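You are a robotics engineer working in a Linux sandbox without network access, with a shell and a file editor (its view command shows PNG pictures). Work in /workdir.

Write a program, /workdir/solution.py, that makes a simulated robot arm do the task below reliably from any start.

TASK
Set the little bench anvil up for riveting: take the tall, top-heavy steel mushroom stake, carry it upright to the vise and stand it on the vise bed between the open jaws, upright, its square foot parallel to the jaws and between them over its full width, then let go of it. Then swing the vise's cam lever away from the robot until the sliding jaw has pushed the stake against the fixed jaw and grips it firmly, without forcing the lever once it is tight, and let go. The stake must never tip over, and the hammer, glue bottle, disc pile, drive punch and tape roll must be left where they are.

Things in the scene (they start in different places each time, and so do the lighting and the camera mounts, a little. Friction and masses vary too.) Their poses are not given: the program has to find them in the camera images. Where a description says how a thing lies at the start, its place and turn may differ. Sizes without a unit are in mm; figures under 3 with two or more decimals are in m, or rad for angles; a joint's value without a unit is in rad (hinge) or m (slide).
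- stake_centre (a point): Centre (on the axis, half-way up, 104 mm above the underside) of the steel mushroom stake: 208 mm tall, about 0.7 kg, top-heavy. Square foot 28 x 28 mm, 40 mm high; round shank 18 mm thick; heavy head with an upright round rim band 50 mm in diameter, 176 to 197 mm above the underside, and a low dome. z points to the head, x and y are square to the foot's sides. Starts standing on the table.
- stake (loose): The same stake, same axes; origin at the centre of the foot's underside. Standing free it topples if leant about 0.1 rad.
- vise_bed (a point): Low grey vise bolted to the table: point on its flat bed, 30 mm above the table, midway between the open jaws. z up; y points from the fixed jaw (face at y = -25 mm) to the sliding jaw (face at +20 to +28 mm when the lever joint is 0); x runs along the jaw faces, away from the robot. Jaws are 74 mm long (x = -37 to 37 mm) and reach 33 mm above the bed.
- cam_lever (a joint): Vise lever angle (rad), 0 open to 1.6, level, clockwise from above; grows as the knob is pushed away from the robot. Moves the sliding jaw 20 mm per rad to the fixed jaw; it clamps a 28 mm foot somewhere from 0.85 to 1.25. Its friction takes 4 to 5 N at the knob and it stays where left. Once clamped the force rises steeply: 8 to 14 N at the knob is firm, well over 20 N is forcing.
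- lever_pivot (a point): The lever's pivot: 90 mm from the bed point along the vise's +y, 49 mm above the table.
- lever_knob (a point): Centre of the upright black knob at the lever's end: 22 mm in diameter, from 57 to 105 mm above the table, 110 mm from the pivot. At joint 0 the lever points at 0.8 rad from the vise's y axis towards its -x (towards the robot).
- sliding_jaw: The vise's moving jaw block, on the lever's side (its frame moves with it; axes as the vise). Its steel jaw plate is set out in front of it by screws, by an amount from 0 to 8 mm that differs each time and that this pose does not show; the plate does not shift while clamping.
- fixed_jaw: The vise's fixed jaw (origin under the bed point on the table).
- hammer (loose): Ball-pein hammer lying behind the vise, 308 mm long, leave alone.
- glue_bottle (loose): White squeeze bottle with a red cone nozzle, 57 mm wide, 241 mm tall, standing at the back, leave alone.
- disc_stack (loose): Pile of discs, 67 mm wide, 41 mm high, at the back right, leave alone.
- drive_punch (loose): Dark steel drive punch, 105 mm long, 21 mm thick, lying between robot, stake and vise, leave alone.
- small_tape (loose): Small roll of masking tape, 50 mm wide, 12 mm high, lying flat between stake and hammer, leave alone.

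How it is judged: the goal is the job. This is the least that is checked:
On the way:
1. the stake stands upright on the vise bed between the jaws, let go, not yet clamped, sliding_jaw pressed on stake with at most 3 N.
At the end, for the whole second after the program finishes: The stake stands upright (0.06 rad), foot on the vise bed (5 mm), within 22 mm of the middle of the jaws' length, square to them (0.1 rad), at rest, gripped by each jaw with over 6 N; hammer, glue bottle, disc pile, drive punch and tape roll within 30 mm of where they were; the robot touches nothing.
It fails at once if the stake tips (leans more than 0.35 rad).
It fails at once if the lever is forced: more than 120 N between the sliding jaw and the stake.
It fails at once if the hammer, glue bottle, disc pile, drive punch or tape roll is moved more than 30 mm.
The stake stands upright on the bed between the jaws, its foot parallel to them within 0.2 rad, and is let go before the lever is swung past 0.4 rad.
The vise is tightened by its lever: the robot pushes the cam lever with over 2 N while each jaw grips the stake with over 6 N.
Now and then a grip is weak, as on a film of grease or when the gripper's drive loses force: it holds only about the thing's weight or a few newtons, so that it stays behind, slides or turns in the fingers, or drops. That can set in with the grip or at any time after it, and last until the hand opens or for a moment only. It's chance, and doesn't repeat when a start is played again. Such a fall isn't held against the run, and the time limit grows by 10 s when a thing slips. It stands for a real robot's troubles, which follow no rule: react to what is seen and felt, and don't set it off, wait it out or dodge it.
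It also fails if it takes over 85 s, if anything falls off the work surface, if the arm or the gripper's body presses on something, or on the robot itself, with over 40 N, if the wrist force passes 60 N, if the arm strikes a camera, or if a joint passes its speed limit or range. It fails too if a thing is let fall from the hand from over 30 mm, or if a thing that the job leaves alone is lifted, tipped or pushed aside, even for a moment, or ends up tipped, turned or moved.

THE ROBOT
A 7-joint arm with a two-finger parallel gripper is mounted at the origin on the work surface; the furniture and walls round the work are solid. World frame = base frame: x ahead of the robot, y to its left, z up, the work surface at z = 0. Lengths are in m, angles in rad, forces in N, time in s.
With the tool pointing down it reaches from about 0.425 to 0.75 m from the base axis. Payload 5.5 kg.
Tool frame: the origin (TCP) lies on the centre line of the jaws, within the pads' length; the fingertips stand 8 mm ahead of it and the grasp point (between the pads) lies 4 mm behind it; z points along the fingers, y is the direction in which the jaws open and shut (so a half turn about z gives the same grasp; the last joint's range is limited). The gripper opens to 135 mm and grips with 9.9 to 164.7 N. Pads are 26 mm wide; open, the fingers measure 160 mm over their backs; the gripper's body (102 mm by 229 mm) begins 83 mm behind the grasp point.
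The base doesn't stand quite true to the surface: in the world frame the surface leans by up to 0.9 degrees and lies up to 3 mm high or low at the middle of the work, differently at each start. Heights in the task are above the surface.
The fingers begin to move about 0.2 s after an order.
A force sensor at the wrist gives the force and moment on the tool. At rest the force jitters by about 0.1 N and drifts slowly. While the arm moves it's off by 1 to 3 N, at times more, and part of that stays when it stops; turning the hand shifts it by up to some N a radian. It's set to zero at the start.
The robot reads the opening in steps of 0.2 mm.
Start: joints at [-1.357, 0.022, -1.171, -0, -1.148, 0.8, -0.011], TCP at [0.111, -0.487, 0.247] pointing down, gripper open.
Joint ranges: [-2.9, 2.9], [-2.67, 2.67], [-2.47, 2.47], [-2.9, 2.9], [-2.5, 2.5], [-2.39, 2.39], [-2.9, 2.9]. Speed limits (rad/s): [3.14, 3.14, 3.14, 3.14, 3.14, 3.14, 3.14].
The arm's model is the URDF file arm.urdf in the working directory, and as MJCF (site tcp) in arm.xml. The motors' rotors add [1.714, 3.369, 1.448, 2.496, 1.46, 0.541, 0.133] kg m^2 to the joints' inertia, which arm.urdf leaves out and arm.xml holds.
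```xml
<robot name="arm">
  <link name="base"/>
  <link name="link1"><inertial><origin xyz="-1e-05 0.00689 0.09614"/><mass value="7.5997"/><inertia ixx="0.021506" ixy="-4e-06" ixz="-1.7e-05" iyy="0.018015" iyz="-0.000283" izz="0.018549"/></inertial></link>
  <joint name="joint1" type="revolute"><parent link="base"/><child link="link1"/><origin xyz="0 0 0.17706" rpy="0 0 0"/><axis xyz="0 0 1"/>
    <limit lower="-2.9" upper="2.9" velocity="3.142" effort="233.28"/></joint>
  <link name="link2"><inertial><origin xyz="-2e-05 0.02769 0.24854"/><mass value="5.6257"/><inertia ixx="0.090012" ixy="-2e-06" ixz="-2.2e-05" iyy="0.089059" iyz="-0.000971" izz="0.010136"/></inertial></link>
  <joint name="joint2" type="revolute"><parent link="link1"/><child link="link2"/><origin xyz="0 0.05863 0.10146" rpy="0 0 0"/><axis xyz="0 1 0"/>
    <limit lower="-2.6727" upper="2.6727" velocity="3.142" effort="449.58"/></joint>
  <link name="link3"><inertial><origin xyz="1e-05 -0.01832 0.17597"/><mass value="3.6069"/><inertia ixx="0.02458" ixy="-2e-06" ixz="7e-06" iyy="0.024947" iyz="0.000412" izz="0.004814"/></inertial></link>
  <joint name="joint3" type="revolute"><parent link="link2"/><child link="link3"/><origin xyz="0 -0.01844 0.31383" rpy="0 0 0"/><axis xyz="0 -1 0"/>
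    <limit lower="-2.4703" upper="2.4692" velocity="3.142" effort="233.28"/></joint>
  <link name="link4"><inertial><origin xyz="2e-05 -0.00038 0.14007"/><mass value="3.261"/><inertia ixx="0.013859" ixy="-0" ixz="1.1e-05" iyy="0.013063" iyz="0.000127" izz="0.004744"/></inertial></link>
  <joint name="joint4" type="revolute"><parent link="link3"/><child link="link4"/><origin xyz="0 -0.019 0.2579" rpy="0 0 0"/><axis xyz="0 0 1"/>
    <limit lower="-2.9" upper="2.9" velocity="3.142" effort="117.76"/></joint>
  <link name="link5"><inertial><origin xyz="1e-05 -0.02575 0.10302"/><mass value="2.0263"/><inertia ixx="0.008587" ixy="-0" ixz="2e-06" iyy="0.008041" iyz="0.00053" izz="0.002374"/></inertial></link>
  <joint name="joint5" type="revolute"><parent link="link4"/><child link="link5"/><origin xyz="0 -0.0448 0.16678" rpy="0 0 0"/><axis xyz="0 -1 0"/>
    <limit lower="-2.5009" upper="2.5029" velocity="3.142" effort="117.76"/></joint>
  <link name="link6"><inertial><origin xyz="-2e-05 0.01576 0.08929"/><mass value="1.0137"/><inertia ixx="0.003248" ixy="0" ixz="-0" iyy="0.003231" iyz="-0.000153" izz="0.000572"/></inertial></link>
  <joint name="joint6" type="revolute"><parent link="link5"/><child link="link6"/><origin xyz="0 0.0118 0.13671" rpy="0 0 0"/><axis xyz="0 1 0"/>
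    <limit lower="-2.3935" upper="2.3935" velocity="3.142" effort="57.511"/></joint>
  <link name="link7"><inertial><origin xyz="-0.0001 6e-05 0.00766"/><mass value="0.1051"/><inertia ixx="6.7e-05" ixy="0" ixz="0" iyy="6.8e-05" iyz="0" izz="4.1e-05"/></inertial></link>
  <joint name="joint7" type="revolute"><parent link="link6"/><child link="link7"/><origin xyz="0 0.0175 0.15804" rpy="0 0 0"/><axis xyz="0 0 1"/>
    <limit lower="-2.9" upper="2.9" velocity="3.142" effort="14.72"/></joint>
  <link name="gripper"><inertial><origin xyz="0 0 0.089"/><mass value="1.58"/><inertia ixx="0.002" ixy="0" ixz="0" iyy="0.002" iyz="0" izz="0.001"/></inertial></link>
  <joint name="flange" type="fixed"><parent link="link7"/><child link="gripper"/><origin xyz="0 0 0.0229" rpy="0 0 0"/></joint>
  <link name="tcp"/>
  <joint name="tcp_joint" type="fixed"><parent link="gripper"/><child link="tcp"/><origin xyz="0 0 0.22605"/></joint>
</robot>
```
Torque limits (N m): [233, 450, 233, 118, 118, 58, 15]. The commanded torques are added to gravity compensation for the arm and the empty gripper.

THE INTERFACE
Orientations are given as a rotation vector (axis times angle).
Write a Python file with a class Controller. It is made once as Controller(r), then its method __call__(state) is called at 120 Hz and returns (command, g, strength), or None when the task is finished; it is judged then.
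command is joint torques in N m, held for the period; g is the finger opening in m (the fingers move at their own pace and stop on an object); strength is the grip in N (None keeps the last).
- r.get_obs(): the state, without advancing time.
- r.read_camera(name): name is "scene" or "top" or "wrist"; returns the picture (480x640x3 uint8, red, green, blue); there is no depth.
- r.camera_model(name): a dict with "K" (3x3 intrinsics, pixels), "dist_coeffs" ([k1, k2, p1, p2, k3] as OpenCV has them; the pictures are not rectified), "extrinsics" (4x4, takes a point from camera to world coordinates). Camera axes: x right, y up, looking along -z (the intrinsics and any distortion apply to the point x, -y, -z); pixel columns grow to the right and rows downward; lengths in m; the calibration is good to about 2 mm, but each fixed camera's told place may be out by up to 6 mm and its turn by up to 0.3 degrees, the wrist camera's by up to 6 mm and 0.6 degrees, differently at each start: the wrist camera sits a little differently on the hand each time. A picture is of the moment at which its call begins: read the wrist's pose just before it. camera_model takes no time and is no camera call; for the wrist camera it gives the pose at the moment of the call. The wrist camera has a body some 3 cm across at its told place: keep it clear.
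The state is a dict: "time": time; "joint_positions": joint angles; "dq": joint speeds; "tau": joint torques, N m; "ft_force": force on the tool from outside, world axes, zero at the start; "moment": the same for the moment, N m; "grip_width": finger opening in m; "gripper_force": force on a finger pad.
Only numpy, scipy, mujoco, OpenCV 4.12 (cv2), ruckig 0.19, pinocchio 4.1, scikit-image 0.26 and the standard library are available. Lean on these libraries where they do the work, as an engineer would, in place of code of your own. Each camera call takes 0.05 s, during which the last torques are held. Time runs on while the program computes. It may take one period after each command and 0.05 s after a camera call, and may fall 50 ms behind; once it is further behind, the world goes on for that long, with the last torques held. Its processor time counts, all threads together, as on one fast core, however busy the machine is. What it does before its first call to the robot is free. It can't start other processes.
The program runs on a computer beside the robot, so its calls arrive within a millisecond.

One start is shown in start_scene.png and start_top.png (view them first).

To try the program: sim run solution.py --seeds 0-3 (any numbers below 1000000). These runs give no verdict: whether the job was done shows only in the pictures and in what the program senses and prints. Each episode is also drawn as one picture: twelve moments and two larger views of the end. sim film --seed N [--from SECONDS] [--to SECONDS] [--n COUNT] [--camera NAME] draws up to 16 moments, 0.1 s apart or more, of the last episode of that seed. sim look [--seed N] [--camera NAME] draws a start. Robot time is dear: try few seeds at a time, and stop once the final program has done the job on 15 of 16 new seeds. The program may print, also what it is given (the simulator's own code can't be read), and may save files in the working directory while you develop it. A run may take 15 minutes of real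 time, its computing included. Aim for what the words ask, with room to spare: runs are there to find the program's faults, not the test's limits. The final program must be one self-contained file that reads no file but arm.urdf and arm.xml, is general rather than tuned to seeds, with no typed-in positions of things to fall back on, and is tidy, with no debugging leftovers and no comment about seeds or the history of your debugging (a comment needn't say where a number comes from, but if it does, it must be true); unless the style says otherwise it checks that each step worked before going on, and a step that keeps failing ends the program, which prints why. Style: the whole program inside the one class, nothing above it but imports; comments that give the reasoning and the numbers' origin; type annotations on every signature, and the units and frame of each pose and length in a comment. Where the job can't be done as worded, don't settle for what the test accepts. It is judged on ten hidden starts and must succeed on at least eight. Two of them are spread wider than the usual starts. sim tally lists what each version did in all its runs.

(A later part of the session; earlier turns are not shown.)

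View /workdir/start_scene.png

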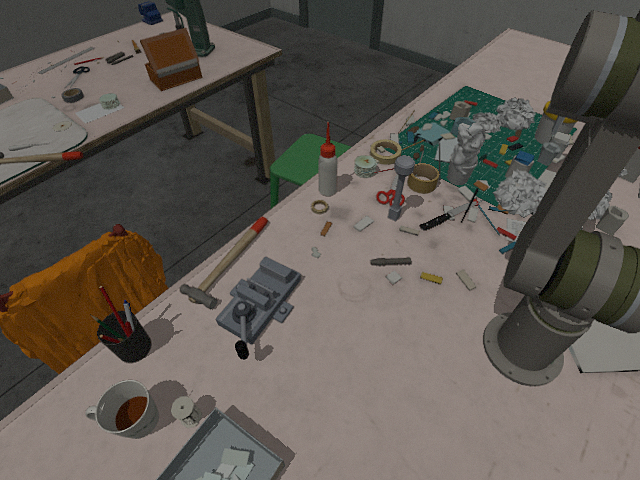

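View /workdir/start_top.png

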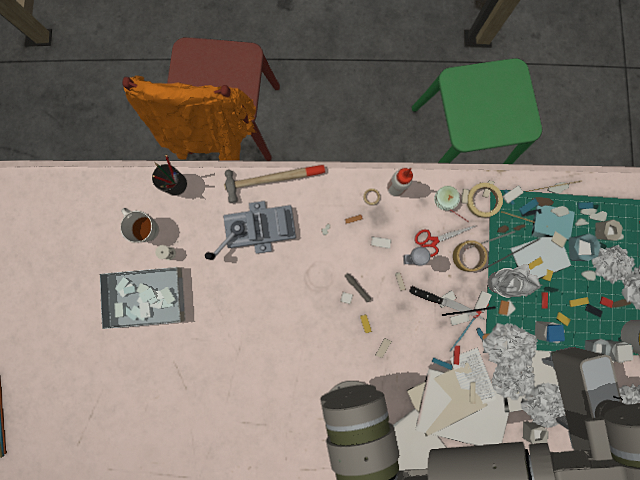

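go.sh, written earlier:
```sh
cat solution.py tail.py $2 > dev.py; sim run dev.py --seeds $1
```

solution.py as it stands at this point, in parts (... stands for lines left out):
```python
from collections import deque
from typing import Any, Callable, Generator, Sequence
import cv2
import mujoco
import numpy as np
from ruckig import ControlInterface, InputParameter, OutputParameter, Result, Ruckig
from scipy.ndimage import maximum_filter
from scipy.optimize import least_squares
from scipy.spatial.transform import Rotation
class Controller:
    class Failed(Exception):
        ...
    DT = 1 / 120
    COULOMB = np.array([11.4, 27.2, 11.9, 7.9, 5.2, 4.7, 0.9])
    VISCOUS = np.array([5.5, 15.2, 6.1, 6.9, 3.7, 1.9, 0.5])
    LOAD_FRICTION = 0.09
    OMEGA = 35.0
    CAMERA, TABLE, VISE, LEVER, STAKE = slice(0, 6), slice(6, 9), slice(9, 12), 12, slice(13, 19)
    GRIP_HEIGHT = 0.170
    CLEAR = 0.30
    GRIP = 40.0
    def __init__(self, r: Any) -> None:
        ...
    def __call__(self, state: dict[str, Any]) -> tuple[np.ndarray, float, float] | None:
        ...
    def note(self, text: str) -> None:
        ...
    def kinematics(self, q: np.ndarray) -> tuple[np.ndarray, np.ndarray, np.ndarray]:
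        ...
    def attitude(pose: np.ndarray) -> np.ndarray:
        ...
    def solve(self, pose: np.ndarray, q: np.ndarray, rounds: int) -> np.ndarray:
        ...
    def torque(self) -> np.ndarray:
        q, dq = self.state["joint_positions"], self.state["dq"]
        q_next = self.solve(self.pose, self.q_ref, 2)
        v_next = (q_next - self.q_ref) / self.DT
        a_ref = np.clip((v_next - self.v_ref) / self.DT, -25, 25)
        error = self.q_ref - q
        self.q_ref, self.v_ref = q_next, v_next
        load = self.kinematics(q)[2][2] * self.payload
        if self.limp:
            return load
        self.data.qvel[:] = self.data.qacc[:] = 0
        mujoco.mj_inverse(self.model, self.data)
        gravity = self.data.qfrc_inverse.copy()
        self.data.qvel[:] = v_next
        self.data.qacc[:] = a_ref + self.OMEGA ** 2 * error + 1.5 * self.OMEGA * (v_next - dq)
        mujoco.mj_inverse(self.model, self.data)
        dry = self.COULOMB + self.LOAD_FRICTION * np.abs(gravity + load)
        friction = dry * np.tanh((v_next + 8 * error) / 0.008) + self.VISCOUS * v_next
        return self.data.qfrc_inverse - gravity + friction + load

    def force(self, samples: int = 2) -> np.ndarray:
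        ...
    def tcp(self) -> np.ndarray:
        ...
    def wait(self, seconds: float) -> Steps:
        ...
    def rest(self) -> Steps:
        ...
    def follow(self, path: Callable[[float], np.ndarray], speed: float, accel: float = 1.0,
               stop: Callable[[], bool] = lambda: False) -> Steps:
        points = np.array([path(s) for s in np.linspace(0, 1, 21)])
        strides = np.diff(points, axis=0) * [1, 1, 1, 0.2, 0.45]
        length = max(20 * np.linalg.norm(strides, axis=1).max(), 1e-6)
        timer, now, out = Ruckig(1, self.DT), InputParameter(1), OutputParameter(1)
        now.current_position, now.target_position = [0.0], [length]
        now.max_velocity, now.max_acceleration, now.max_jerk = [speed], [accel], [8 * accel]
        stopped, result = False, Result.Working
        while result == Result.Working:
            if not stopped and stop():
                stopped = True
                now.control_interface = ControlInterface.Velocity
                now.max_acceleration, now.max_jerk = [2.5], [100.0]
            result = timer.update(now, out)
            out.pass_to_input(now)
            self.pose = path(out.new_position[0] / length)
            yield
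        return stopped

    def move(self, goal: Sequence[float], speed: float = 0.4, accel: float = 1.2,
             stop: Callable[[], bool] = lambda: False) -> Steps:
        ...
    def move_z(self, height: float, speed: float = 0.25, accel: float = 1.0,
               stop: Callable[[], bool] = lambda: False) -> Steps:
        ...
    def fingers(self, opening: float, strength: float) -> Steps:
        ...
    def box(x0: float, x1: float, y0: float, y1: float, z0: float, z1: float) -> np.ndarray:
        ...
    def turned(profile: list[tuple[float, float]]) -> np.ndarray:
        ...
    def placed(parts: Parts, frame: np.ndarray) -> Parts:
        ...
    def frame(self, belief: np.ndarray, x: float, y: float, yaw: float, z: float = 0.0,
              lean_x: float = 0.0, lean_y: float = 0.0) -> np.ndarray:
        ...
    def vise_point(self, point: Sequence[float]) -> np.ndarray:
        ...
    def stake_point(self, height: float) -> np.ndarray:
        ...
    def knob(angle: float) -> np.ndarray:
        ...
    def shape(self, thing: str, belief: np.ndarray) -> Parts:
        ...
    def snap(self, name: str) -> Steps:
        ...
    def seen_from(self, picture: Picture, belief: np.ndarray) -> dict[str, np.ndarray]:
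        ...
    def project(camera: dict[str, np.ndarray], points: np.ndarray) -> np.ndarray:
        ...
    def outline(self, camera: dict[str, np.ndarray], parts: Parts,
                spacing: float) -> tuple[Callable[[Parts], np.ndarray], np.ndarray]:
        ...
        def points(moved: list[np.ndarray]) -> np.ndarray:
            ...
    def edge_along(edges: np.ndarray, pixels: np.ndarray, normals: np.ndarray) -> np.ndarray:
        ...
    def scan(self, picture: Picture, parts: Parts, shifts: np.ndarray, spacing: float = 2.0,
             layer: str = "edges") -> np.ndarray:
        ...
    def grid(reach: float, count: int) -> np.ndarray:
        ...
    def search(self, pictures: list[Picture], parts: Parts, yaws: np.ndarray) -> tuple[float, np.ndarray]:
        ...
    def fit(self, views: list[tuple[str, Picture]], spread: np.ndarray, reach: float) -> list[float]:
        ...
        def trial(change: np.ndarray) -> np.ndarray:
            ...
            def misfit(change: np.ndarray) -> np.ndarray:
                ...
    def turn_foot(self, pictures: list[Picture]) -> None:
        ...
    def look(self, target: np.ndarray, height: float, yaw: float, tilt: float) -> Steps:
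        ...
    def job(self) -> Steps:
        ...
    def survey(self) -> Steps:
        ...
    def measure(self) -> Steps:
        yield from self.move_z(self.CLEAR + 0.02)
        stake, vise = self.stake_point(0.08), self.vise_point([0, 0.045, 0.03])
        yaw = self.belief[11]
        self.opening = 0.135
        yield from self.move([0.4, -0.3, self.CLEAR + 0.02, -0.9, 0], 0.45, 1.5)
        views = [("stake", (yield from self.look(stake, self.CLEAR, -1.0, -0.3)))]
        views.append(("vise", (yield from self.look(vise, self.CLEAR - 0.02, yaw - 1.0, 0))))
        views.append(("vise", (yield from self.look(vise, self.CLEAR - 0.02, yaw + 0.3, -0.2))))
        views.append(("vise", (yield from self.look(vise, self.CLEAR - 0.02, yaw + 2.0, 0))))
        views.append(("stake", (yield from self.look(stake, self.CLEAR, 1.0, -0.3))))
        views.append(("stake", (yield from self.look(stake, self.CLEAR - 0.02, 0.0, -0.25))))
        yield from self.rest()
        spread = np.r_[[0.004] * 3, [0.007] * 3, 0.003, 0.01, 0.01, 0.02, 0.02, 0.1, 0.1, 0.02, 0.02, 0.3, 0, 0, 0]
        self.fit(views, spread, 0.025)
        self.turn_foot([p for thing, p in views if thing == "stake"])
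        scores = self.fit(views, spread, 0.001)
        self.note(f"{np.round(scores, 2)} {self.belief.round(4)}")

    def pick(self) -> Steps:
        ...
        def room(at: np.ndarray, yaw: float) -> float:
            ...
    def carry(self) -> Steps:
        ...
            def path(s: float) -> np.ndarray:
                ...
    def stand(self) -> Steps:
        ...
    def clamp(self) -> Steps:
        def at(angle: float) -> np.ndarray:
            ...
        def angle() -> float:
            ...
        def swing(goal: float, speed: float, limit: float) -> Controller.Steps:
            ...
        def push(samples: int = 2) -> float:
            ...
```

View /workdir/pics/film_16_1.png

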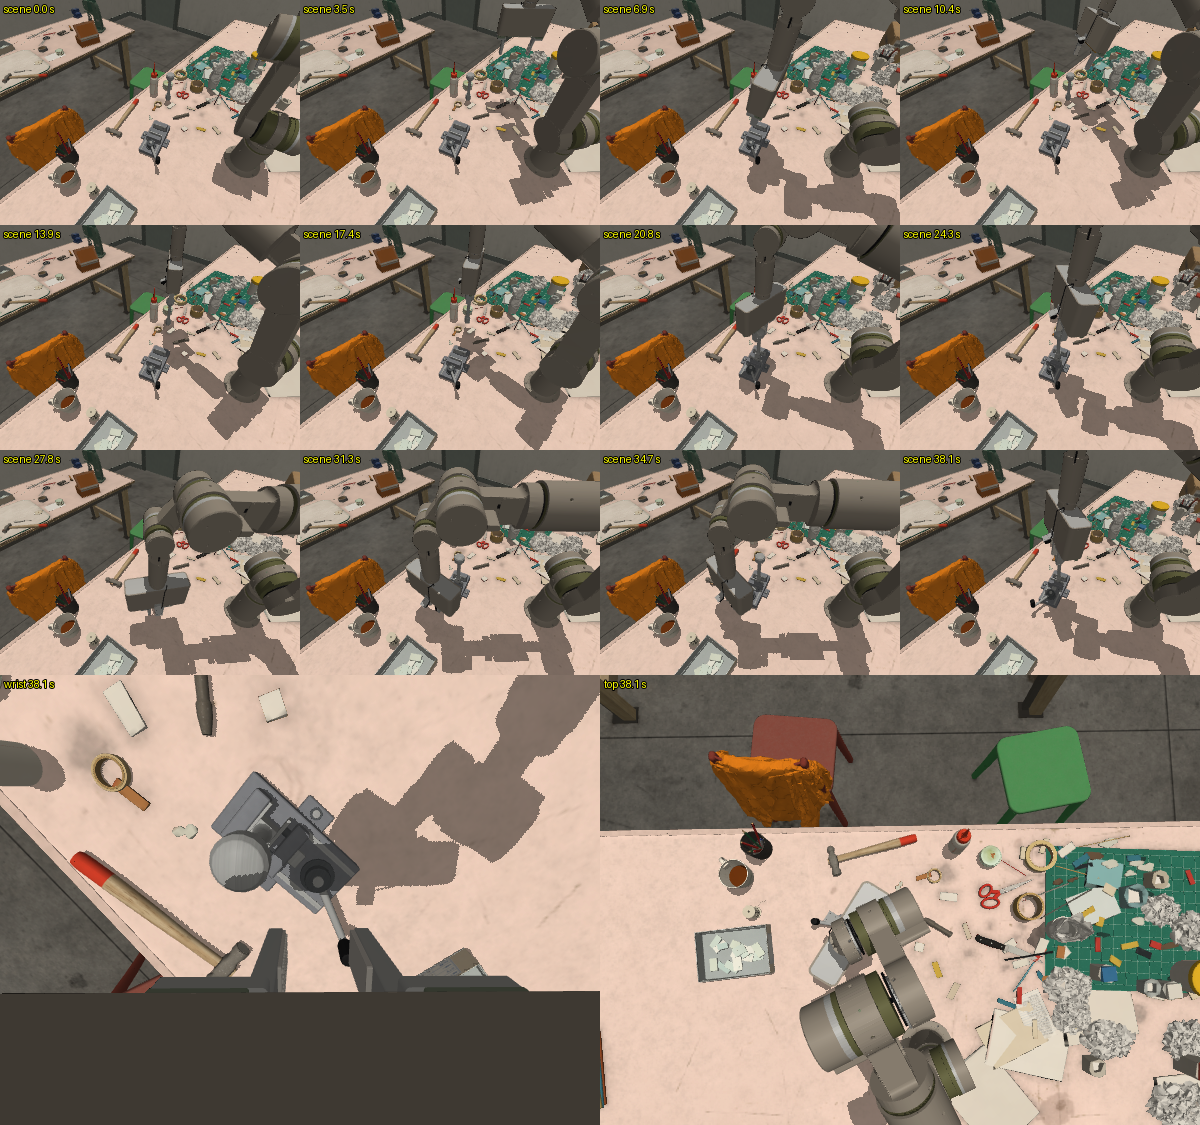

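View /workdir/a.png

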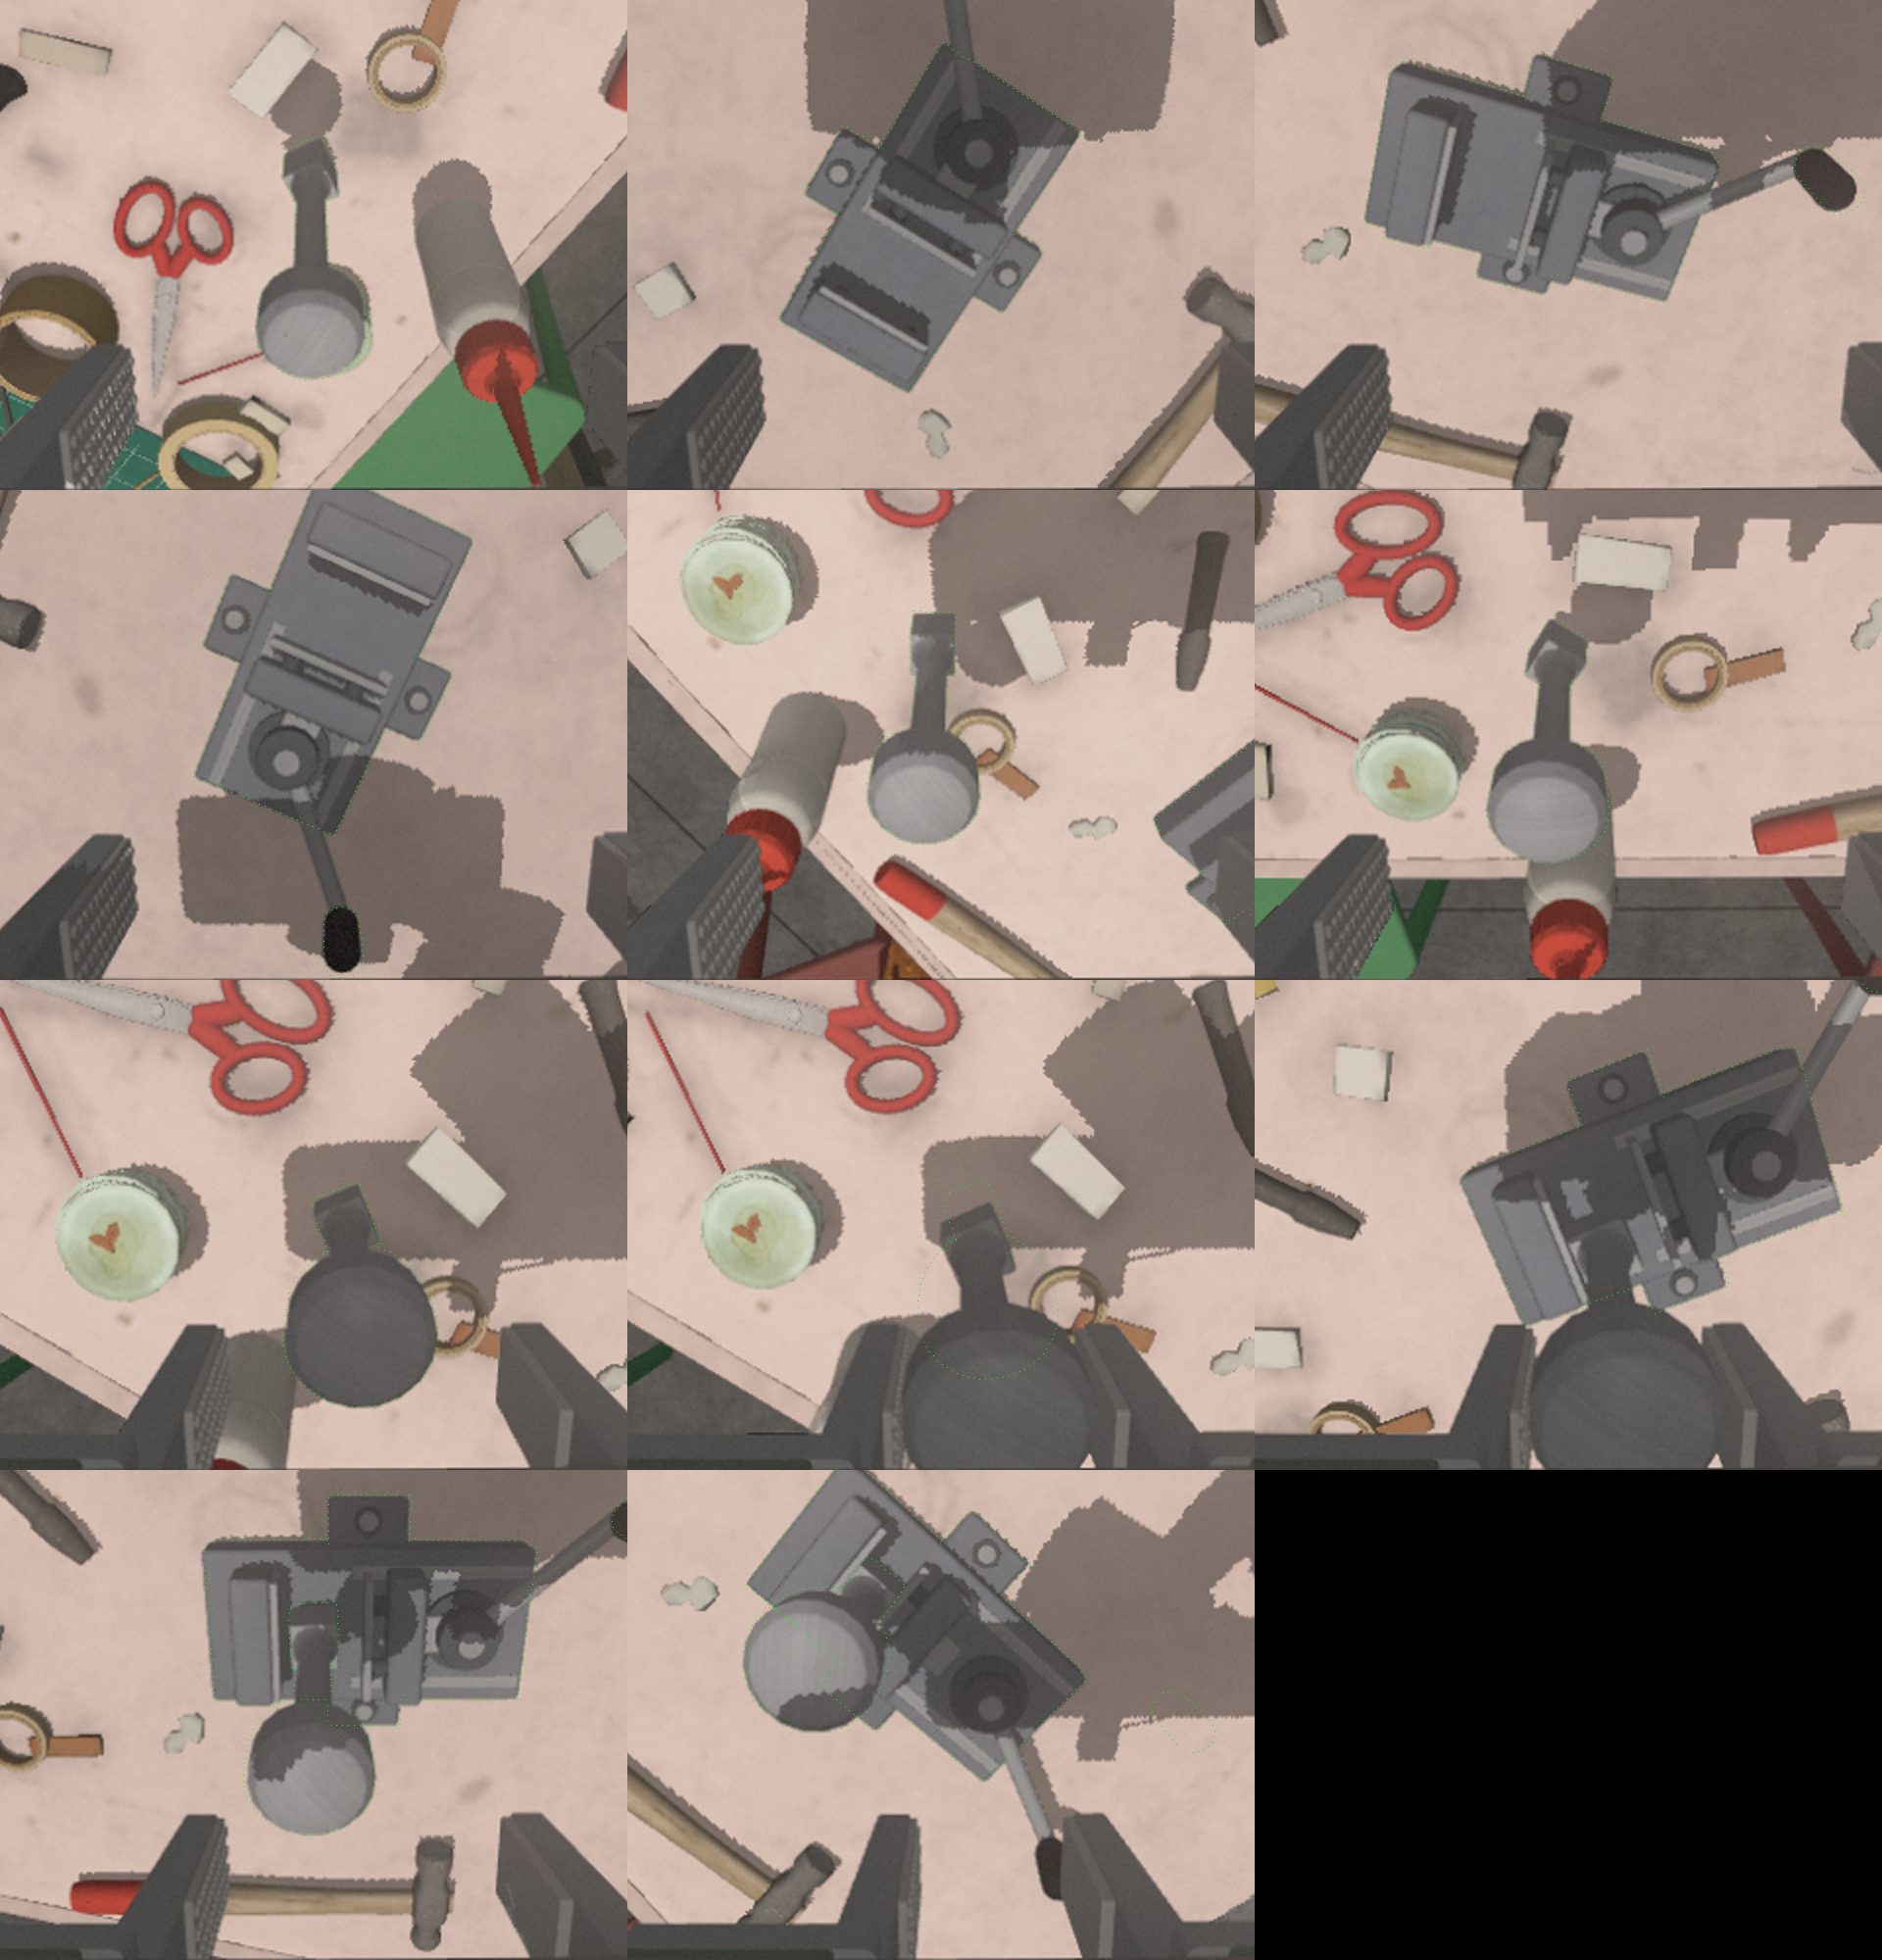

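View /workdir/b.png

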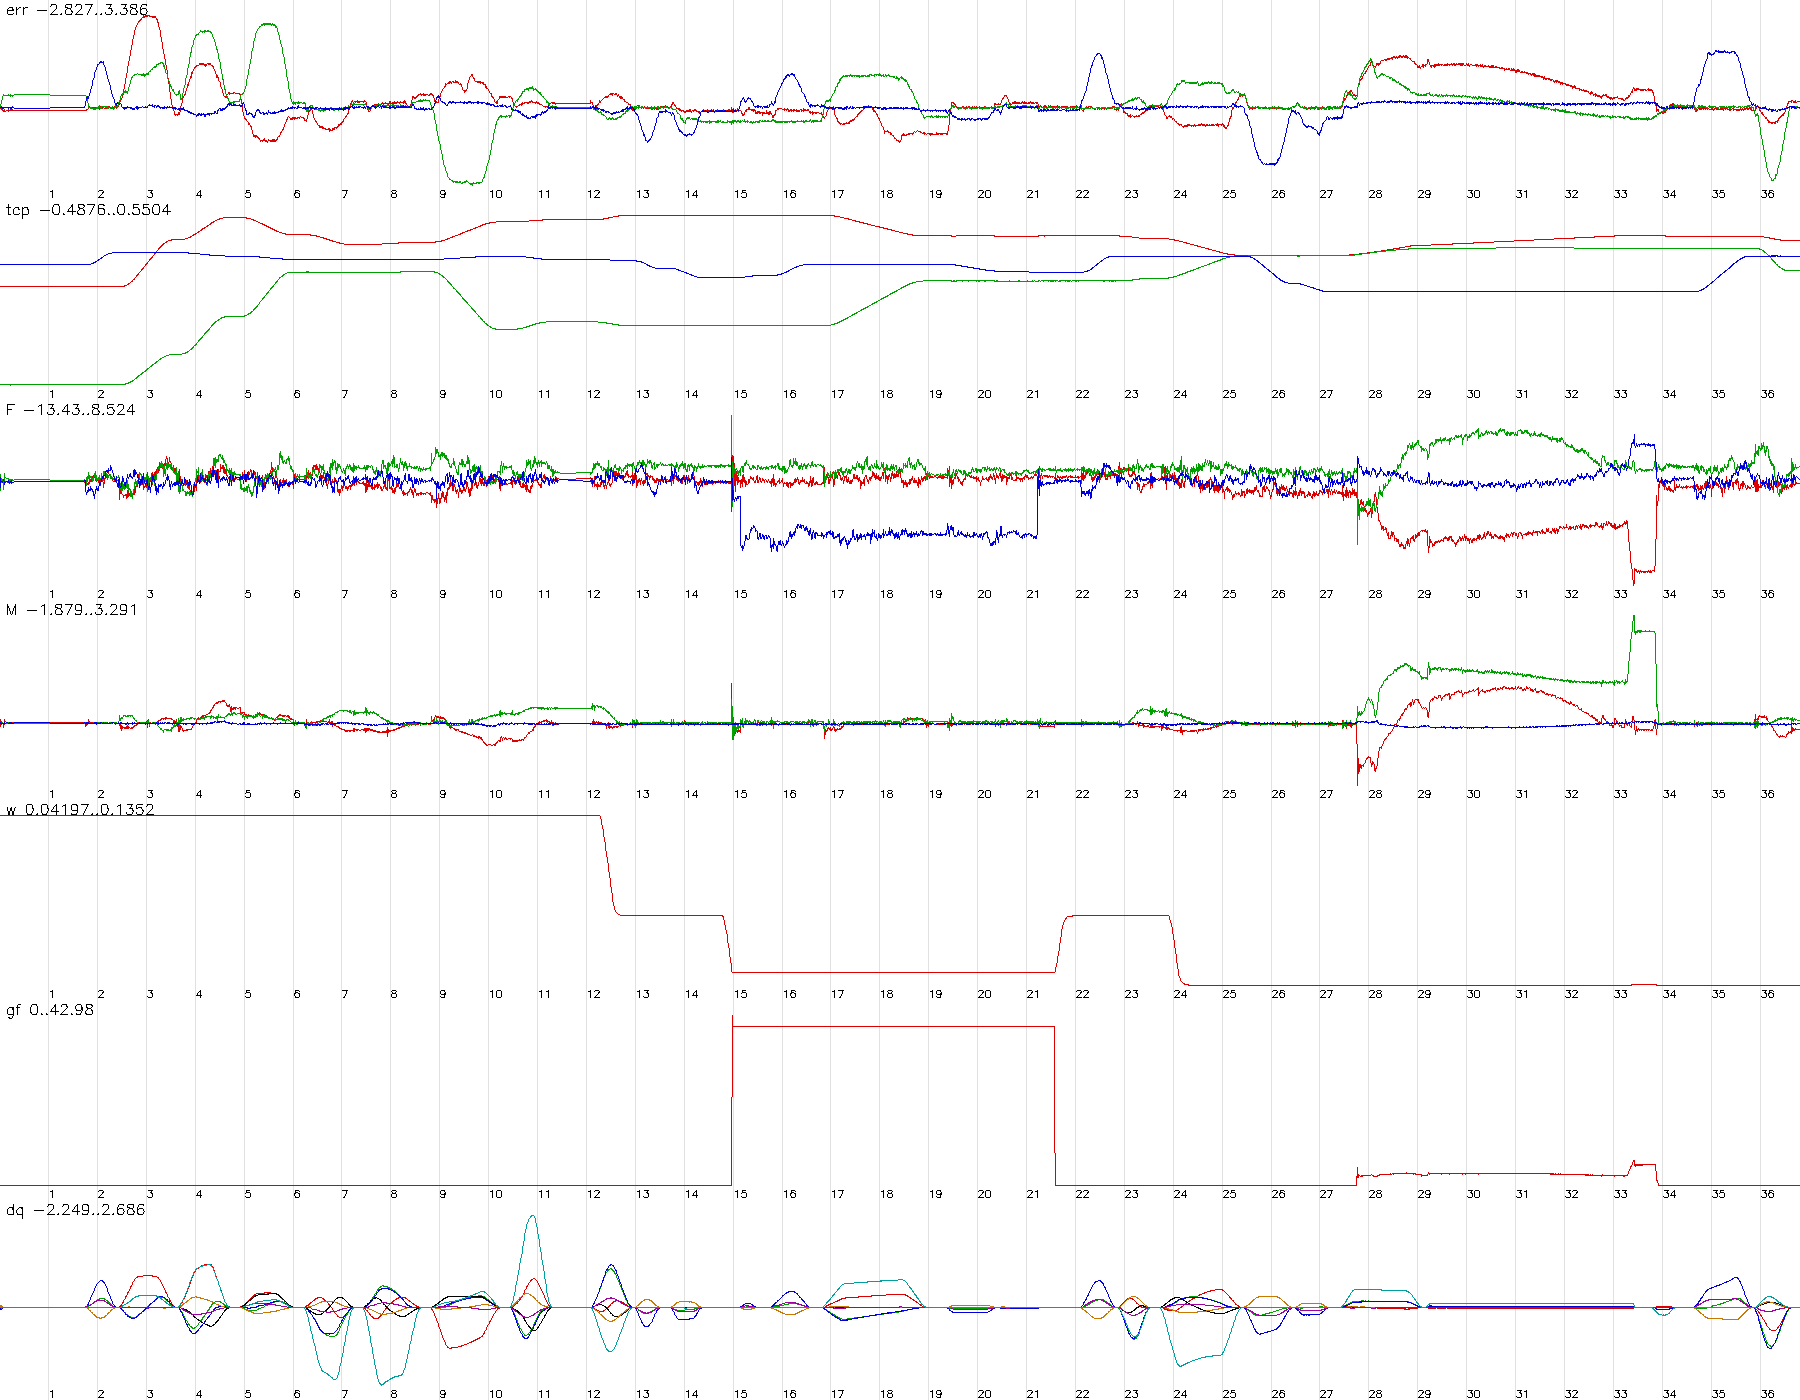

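```bash
cd /workdir; python - <<'E'
s=open('solution.py').read()
s=s.replace('''        points = np.array([path(s) for s in np.linspace(0, 1, 21)])
        strides = np.diff(points, axis=0) * [1, 1, 1, 0.2, 0.45]
        length = max(20 * np.linalg.norm(strides, axis=1).max(), 1e-6)
''','''        poses = np.array([path(s) for s in np.linspace(0, 1, 11)])
        joints = [self.q_ref]
        for pose in poses[1:]:
            joints.append(self.solve(pose, joints[-1], 3))
        stride = max(np.linalg.norm(np.diff(poses[:, :3], axis=0), axis=1).max(),
                     0.23 * np.abs(np.diff(joints, axis=0)).max())
        length = max(10 * stride, 1e-6)
''')
s=s.replace("np.tanh((v_next + 8 * error) / 0.008)","np.tanh((v_next + 8 * (error - error.clip(-1.5e-4, 1.5e-4))) / 0.008)")
s=s.replace("{self.belief.round(4)}","{self.belief.round(4).tolist()}")
open('solution.py','w').write(s)
E
time sh go.sh 2-7
```

```text
seed 2: stopped at 35.03 s: joint 3 passed its speed limit (35.03 s, 1.76 s of it while the program computed)
  peaks (forces smoothed over 0.04 s; joint_speed as a share of its limit): {'wrist_N': 10.79, 'joint_speed': 1.18}
  printed:
      0.3 s  {'stake': np.float32(0.55864555), 'bottle': np.float32(0.6666197), 'vise': np.float32(0.704589)} [ 0.544  0.185 -0.24   0.     0.543 -0.136  0.   ] [0.538 0.011]
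     11.4 s  [0.79 0.67 0.65 0.56 0.75 0.85] [-0.0015, 0.0054, 0.003, -0.0049, 0.0036, 0.0004, 0.0002, 0.0028, 0.0158, 0.543, 0.1829, -0.2517, 0.0379, 0.5448, -0.1413, -0.5497, 0.0, 0.0, 0.0]
     13.6 s  close [0.8388199210166931] [-0.0003  0.0001  0.    ]
     15.0 s  grip 0.048799999999999996 40.001007038481475 [ 0.36512003  0.8278079  -0.19560689]
     15.6 s  weight [-0.06981233  0.27791166 -6.48814741]
     22.2 s  touch True [ 5.86785374e-05 -3.50697665e-04 -1.53408260e-03] [-0.41322231 -0.27131505 -0.67047437]
     24.6 s  stood [0.617285430431366] [-5.0e-04 -3.2e-03  3.0e-02  1.0e+00] -0.0008204045345697186
     30.6 s  swung 0.8000000000000003 3.993907799379843
     33.0 s  tight True 1.0984854496392735 9.079312804146115
     33.8 s  free 0.4234393985911576
seed 3: stopped at 34.71 s: joint 3 passed its speed limit (34.71 s, 1.82 s of it while the program computed)
  peaks (forces smoothed over 0.04 s; joint_speed as a share of its limit): {'wrist_N': 10.03, 'joint_speed': 1.16}
  printed:
      0.3 s  {'stake': np.float32(0.6828692), 'bottle': np.float32(0.62654006), 'vise': np.float32(0.74746263)} [ 0.552  0.14   0.04   0.     0.546 -0.064  0.   ] [ 0.691 -0.086]
     11.2 s  [0.72 0.69 0.76 0.68 0.64 0.67] [-0.0015, 0.0012, -0.0045, -0.0, -0.003, -0.0071, -0.0016, 0.0171, 0.012, 0.5516, 0.1416, 0.0426, 0.0887, 0.5478, -0.0612, -0.5537, 0.0, 0.0, 0.0]
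     13.4 s  close [0.629851222038269] [-0.0014  0.0005 -0.    ]
     14.8 s  grip 0.048799999999999996 39.98709023471747 [-0.13529285  0.7375399   1.51448997]
     15.4 s  weight [ 0.34235587 -0.31279003 -6.62206481]
     20.3 s  touch True [ 3.26342413e-05 -2.93640642e-04 -1.24402681e-03] [-0.54131694 -0.28014568  0.68615078]
     22.7 s  stood [0.522016167640686] [ 6.e-04 -4.e-03  3.e-02  1.e+00] 0.07511906938952356
     28.2 s  swung 0.8 3.934662509545767
     32.1 s  tight True 1.307429028406367 9.531614573672043
     33.0 s  free 0.10804934409433926
seed 4: stopped at 27.30 s: the force at the wrist passed 60 N (27.3 s, 1.72 s of it while the program computed)
  peaks (forces smoothed over 0.04 s; joint_speed as a share of its limit): {'wrist_N': 61.68, 'joint_speed': 0.6}
  printed:
      0.3 s  {'stake': np.float32(0.59334713), 'bottle': np.float32(0.7896631), 'vise': np.float32(0.57865053)} [ 0.541  0.044 -0.27   0.     0.612 -0.16   0.   ] [ 0.651 -0.058]
     10.9 s  [0.76 0.62 0.64 0.65 0.76 0.78] [-0.0022, -0.0024, -0.0004, 0.0022, -0.0027, -0.0094, 0.0043, -0.0076, 0.0099, 0.5418, 0.0432, -0.2536, 0.01, 0.6141, -0.1594, 0.7279, 0.0, 0.0, 0.0]
     13.8 s  close [0.5746618509292603] [-0.002   0.0017  0.    ]
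     15.2 s  grip 0.048312 39.99914219381026 [ 1.39610296 -0.10145055  3.49116814]
     15.8 s  weight [-0.26744829 -0.21413703 -6.95236786]
     21.7 s  touch True [-4.41692156e-05 -3.33481485e-04 -2.17537617e-03] [-0.43136901 -0.41205608 -0.55398766]
     24.1 s  stood [0.5614528656005859] [ 0.0018 -0.0025  0.03    1.    ] -0.014918563093954562
seed 5: ran (35.54 s, 2.13 s of it while the program computed)
  peaks (forces smoothed over 0.04 s; joint_speed as a share of its limit): {'wrist_N': 10.35, 'joint_speed': 0.6}
  printed:
      0.3 s  {'stake': np.float32(0.7052238), 'bottle': np.float32(0.69049823), 'vise': np.float32(0.72162294)} [ 0.459  0.182 -0.13   0.     0.415 -0.085  0.   ] [ 0.69 -0.08]
     11.9 s  [0.74 0.8  0.75 0.75 0.87 0.79] [-0.0025, -0.0031, -0.001, -0.0049, 0.0012, -0.0041, -0.0001, 0.0026, 0.0267, 0.4577, 0.1826, -0.1375, 0.0137, 0.4141, -0.0824, -0.0354, 0.0, 0.0, 0.0]
     13.8 s  close [0.7300445437431335] [-0.0011 -0.0002 -0.    ]
     15.2 s  grip 0.048799999999999996 39.99754049276817 [-0.20658811  0.72282641  0.91583584]
     15.9 s  weight [ 0.11783994  0.11554198 -6.25850684]
     21.4 s  touch True [-1.31861689e-05 -5.66898452e-05 -3.63116001e-03] [ 0.37017039 -0.47647807  0.46974692]
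     23.6 s  stood [0.5009945034980774] [-0.0014 -0.004   0.03    1.    ] -0.007293707458121856
     29.2 s  swung 0.8 4.045721875659433
     30.6 s  tight True 0.9520945062631672 9.674242862644574
     31.4 s  free 0.49815843976011315
     34.2 s  end [0.4806897044181824] [-0.0012 -0.0077  0.03    1.    ] 0.03847338705779234
    tag 3507_754
seed 6: stopped at 35.17 s: joint 3 passed its speed limit (35.17 s, 1.4 s of it while the program computed)
  peaks (forces smoothed over 0.04 s; joint_speed as a share of its limit): {'wrist_N': 10.09, 'joint_speed': 1.23}
  printed:
      0.3 s  {'stake': np.float32(0.67867947), 'bottle': np.float32(0.651129), 'vise': np.float32(0.6661962)} [ 0.482  0.193 -0.1    0.     0.544 -0.123  0.   ] [ 0.693 -0.012]
     11.1 s  [0.76 0.75 0.73 0.74 0.76 0.8 ] [-0.0037, 0.0021, -0.0069, 0.0002, -0.0036, -0.0069, 0.0028, -0.0116, 0.0134, 0.4776, 0.1923, -0.0777, 0.1057, 0.5379, -0.1196, -0.4395, 0.0, 0.0, 0.0]
     13.2 s  close [0.6625478267669678] [-0.001  -0.0006  0.    ]
     14.6 s  grip 0.048799999999999996 40.001121650857385 [0.04428243 0.98294541 1.09286814]
     15.2 s  weight [ 0.0583968   0.28169489 -5.72439455]
     20.9 s  touch True [ 5.02508751e-05 -3.32408351e-04 -3.25442937e-03] [-0.6253513   0.04697907  0.28467419]
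     23.2 s  stood [0.6122961044311523] [ 7.0e-04 -3.5e-03  3.0e-02  1.0e+00] 0.06289478046969307
     28.6 s  swung 0.8000000000000003 4.058444007400922
     32.4 s  tight True 1.3052704574997942 8.898850421133846
     33.2 s  free 0.9126395508063072
seed 7: ran (34.82 s, 1.49 s of it while the program computed)
  peaks (forces smoothed over 0.04 s; joint_speed as a share of its limit): {'wrist_N': 12.38, 'joint_speed': 0.61}
  printed:
      0.3 s  {'stake': np.float32(0.57794666), 'bottle': np.float32(0.58754265), 'vise': np.float32(0.6858836)} [ 0.486  0.064 -0.2    0.     0.56  -0.062  0.   ] [ 0.684 -0.128]
     10.6 s  [0.63 0.73 0.76 0.74 0.83 0.72] [-0.0003, 0.0002, -0.0049, 0.0055, -0.0003, -0.0047, 0.0014, 0.0068, 0.0229, 0.4873, 0.062, -0.163, 0.13, 0.5641, -0.0593, 0.4444, 0.0, 0.0, 0.0]
     12.7 s  close [0.5957068800926208] [-0.0005 -0.0013 -0.    ]
     14.1 s  grip 0.048556 39.98460690720094 [ 0.82420373  0.25450354 -0.68294654]
     14.7 s  weight [-0.14375468  0.0267923  -7.27336208]
     19.6 s  touch True [-5.79137913e-05 -1.43380258e-05 -1.19438906e-03] [ 0.12850118 -0.11428058 -1.50452551]
     21.9 s  stood [0.5653727650642395] [-0.0014 -0.0041  0.03    1.    ] -0.0034328763466116297
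     27.2 s  swung 0.8 4.103633445886137
     30.2 s  tight True 1.174778537480827 9.707382437241701
     31.0 s  free 0.7354770786519758
     33.5 s  end [0.43076780438423157] [-0.0013 -0.0086  0.03    1.    ] 0.010351209861715338
    tag 3652_873
seed 2 drawn, picture: /workdir/pics/film_22_2.png
seed 3 drawn, picture: /workdir/pics/film_22_3.png
seed 4 drawn, picture: /workdir/pics/film_22_4.png
seed 5 drawn, picture: /workdir/pics/film_22_5.png
seed 6 drawn, picture: /workdir/pics/film_22_6.png
seed 7 drawn, picture: /workdir/pics/film_22_7.png
6 run

real	2m52.246s
user	0m0.045s
sys	0m0.009s
```

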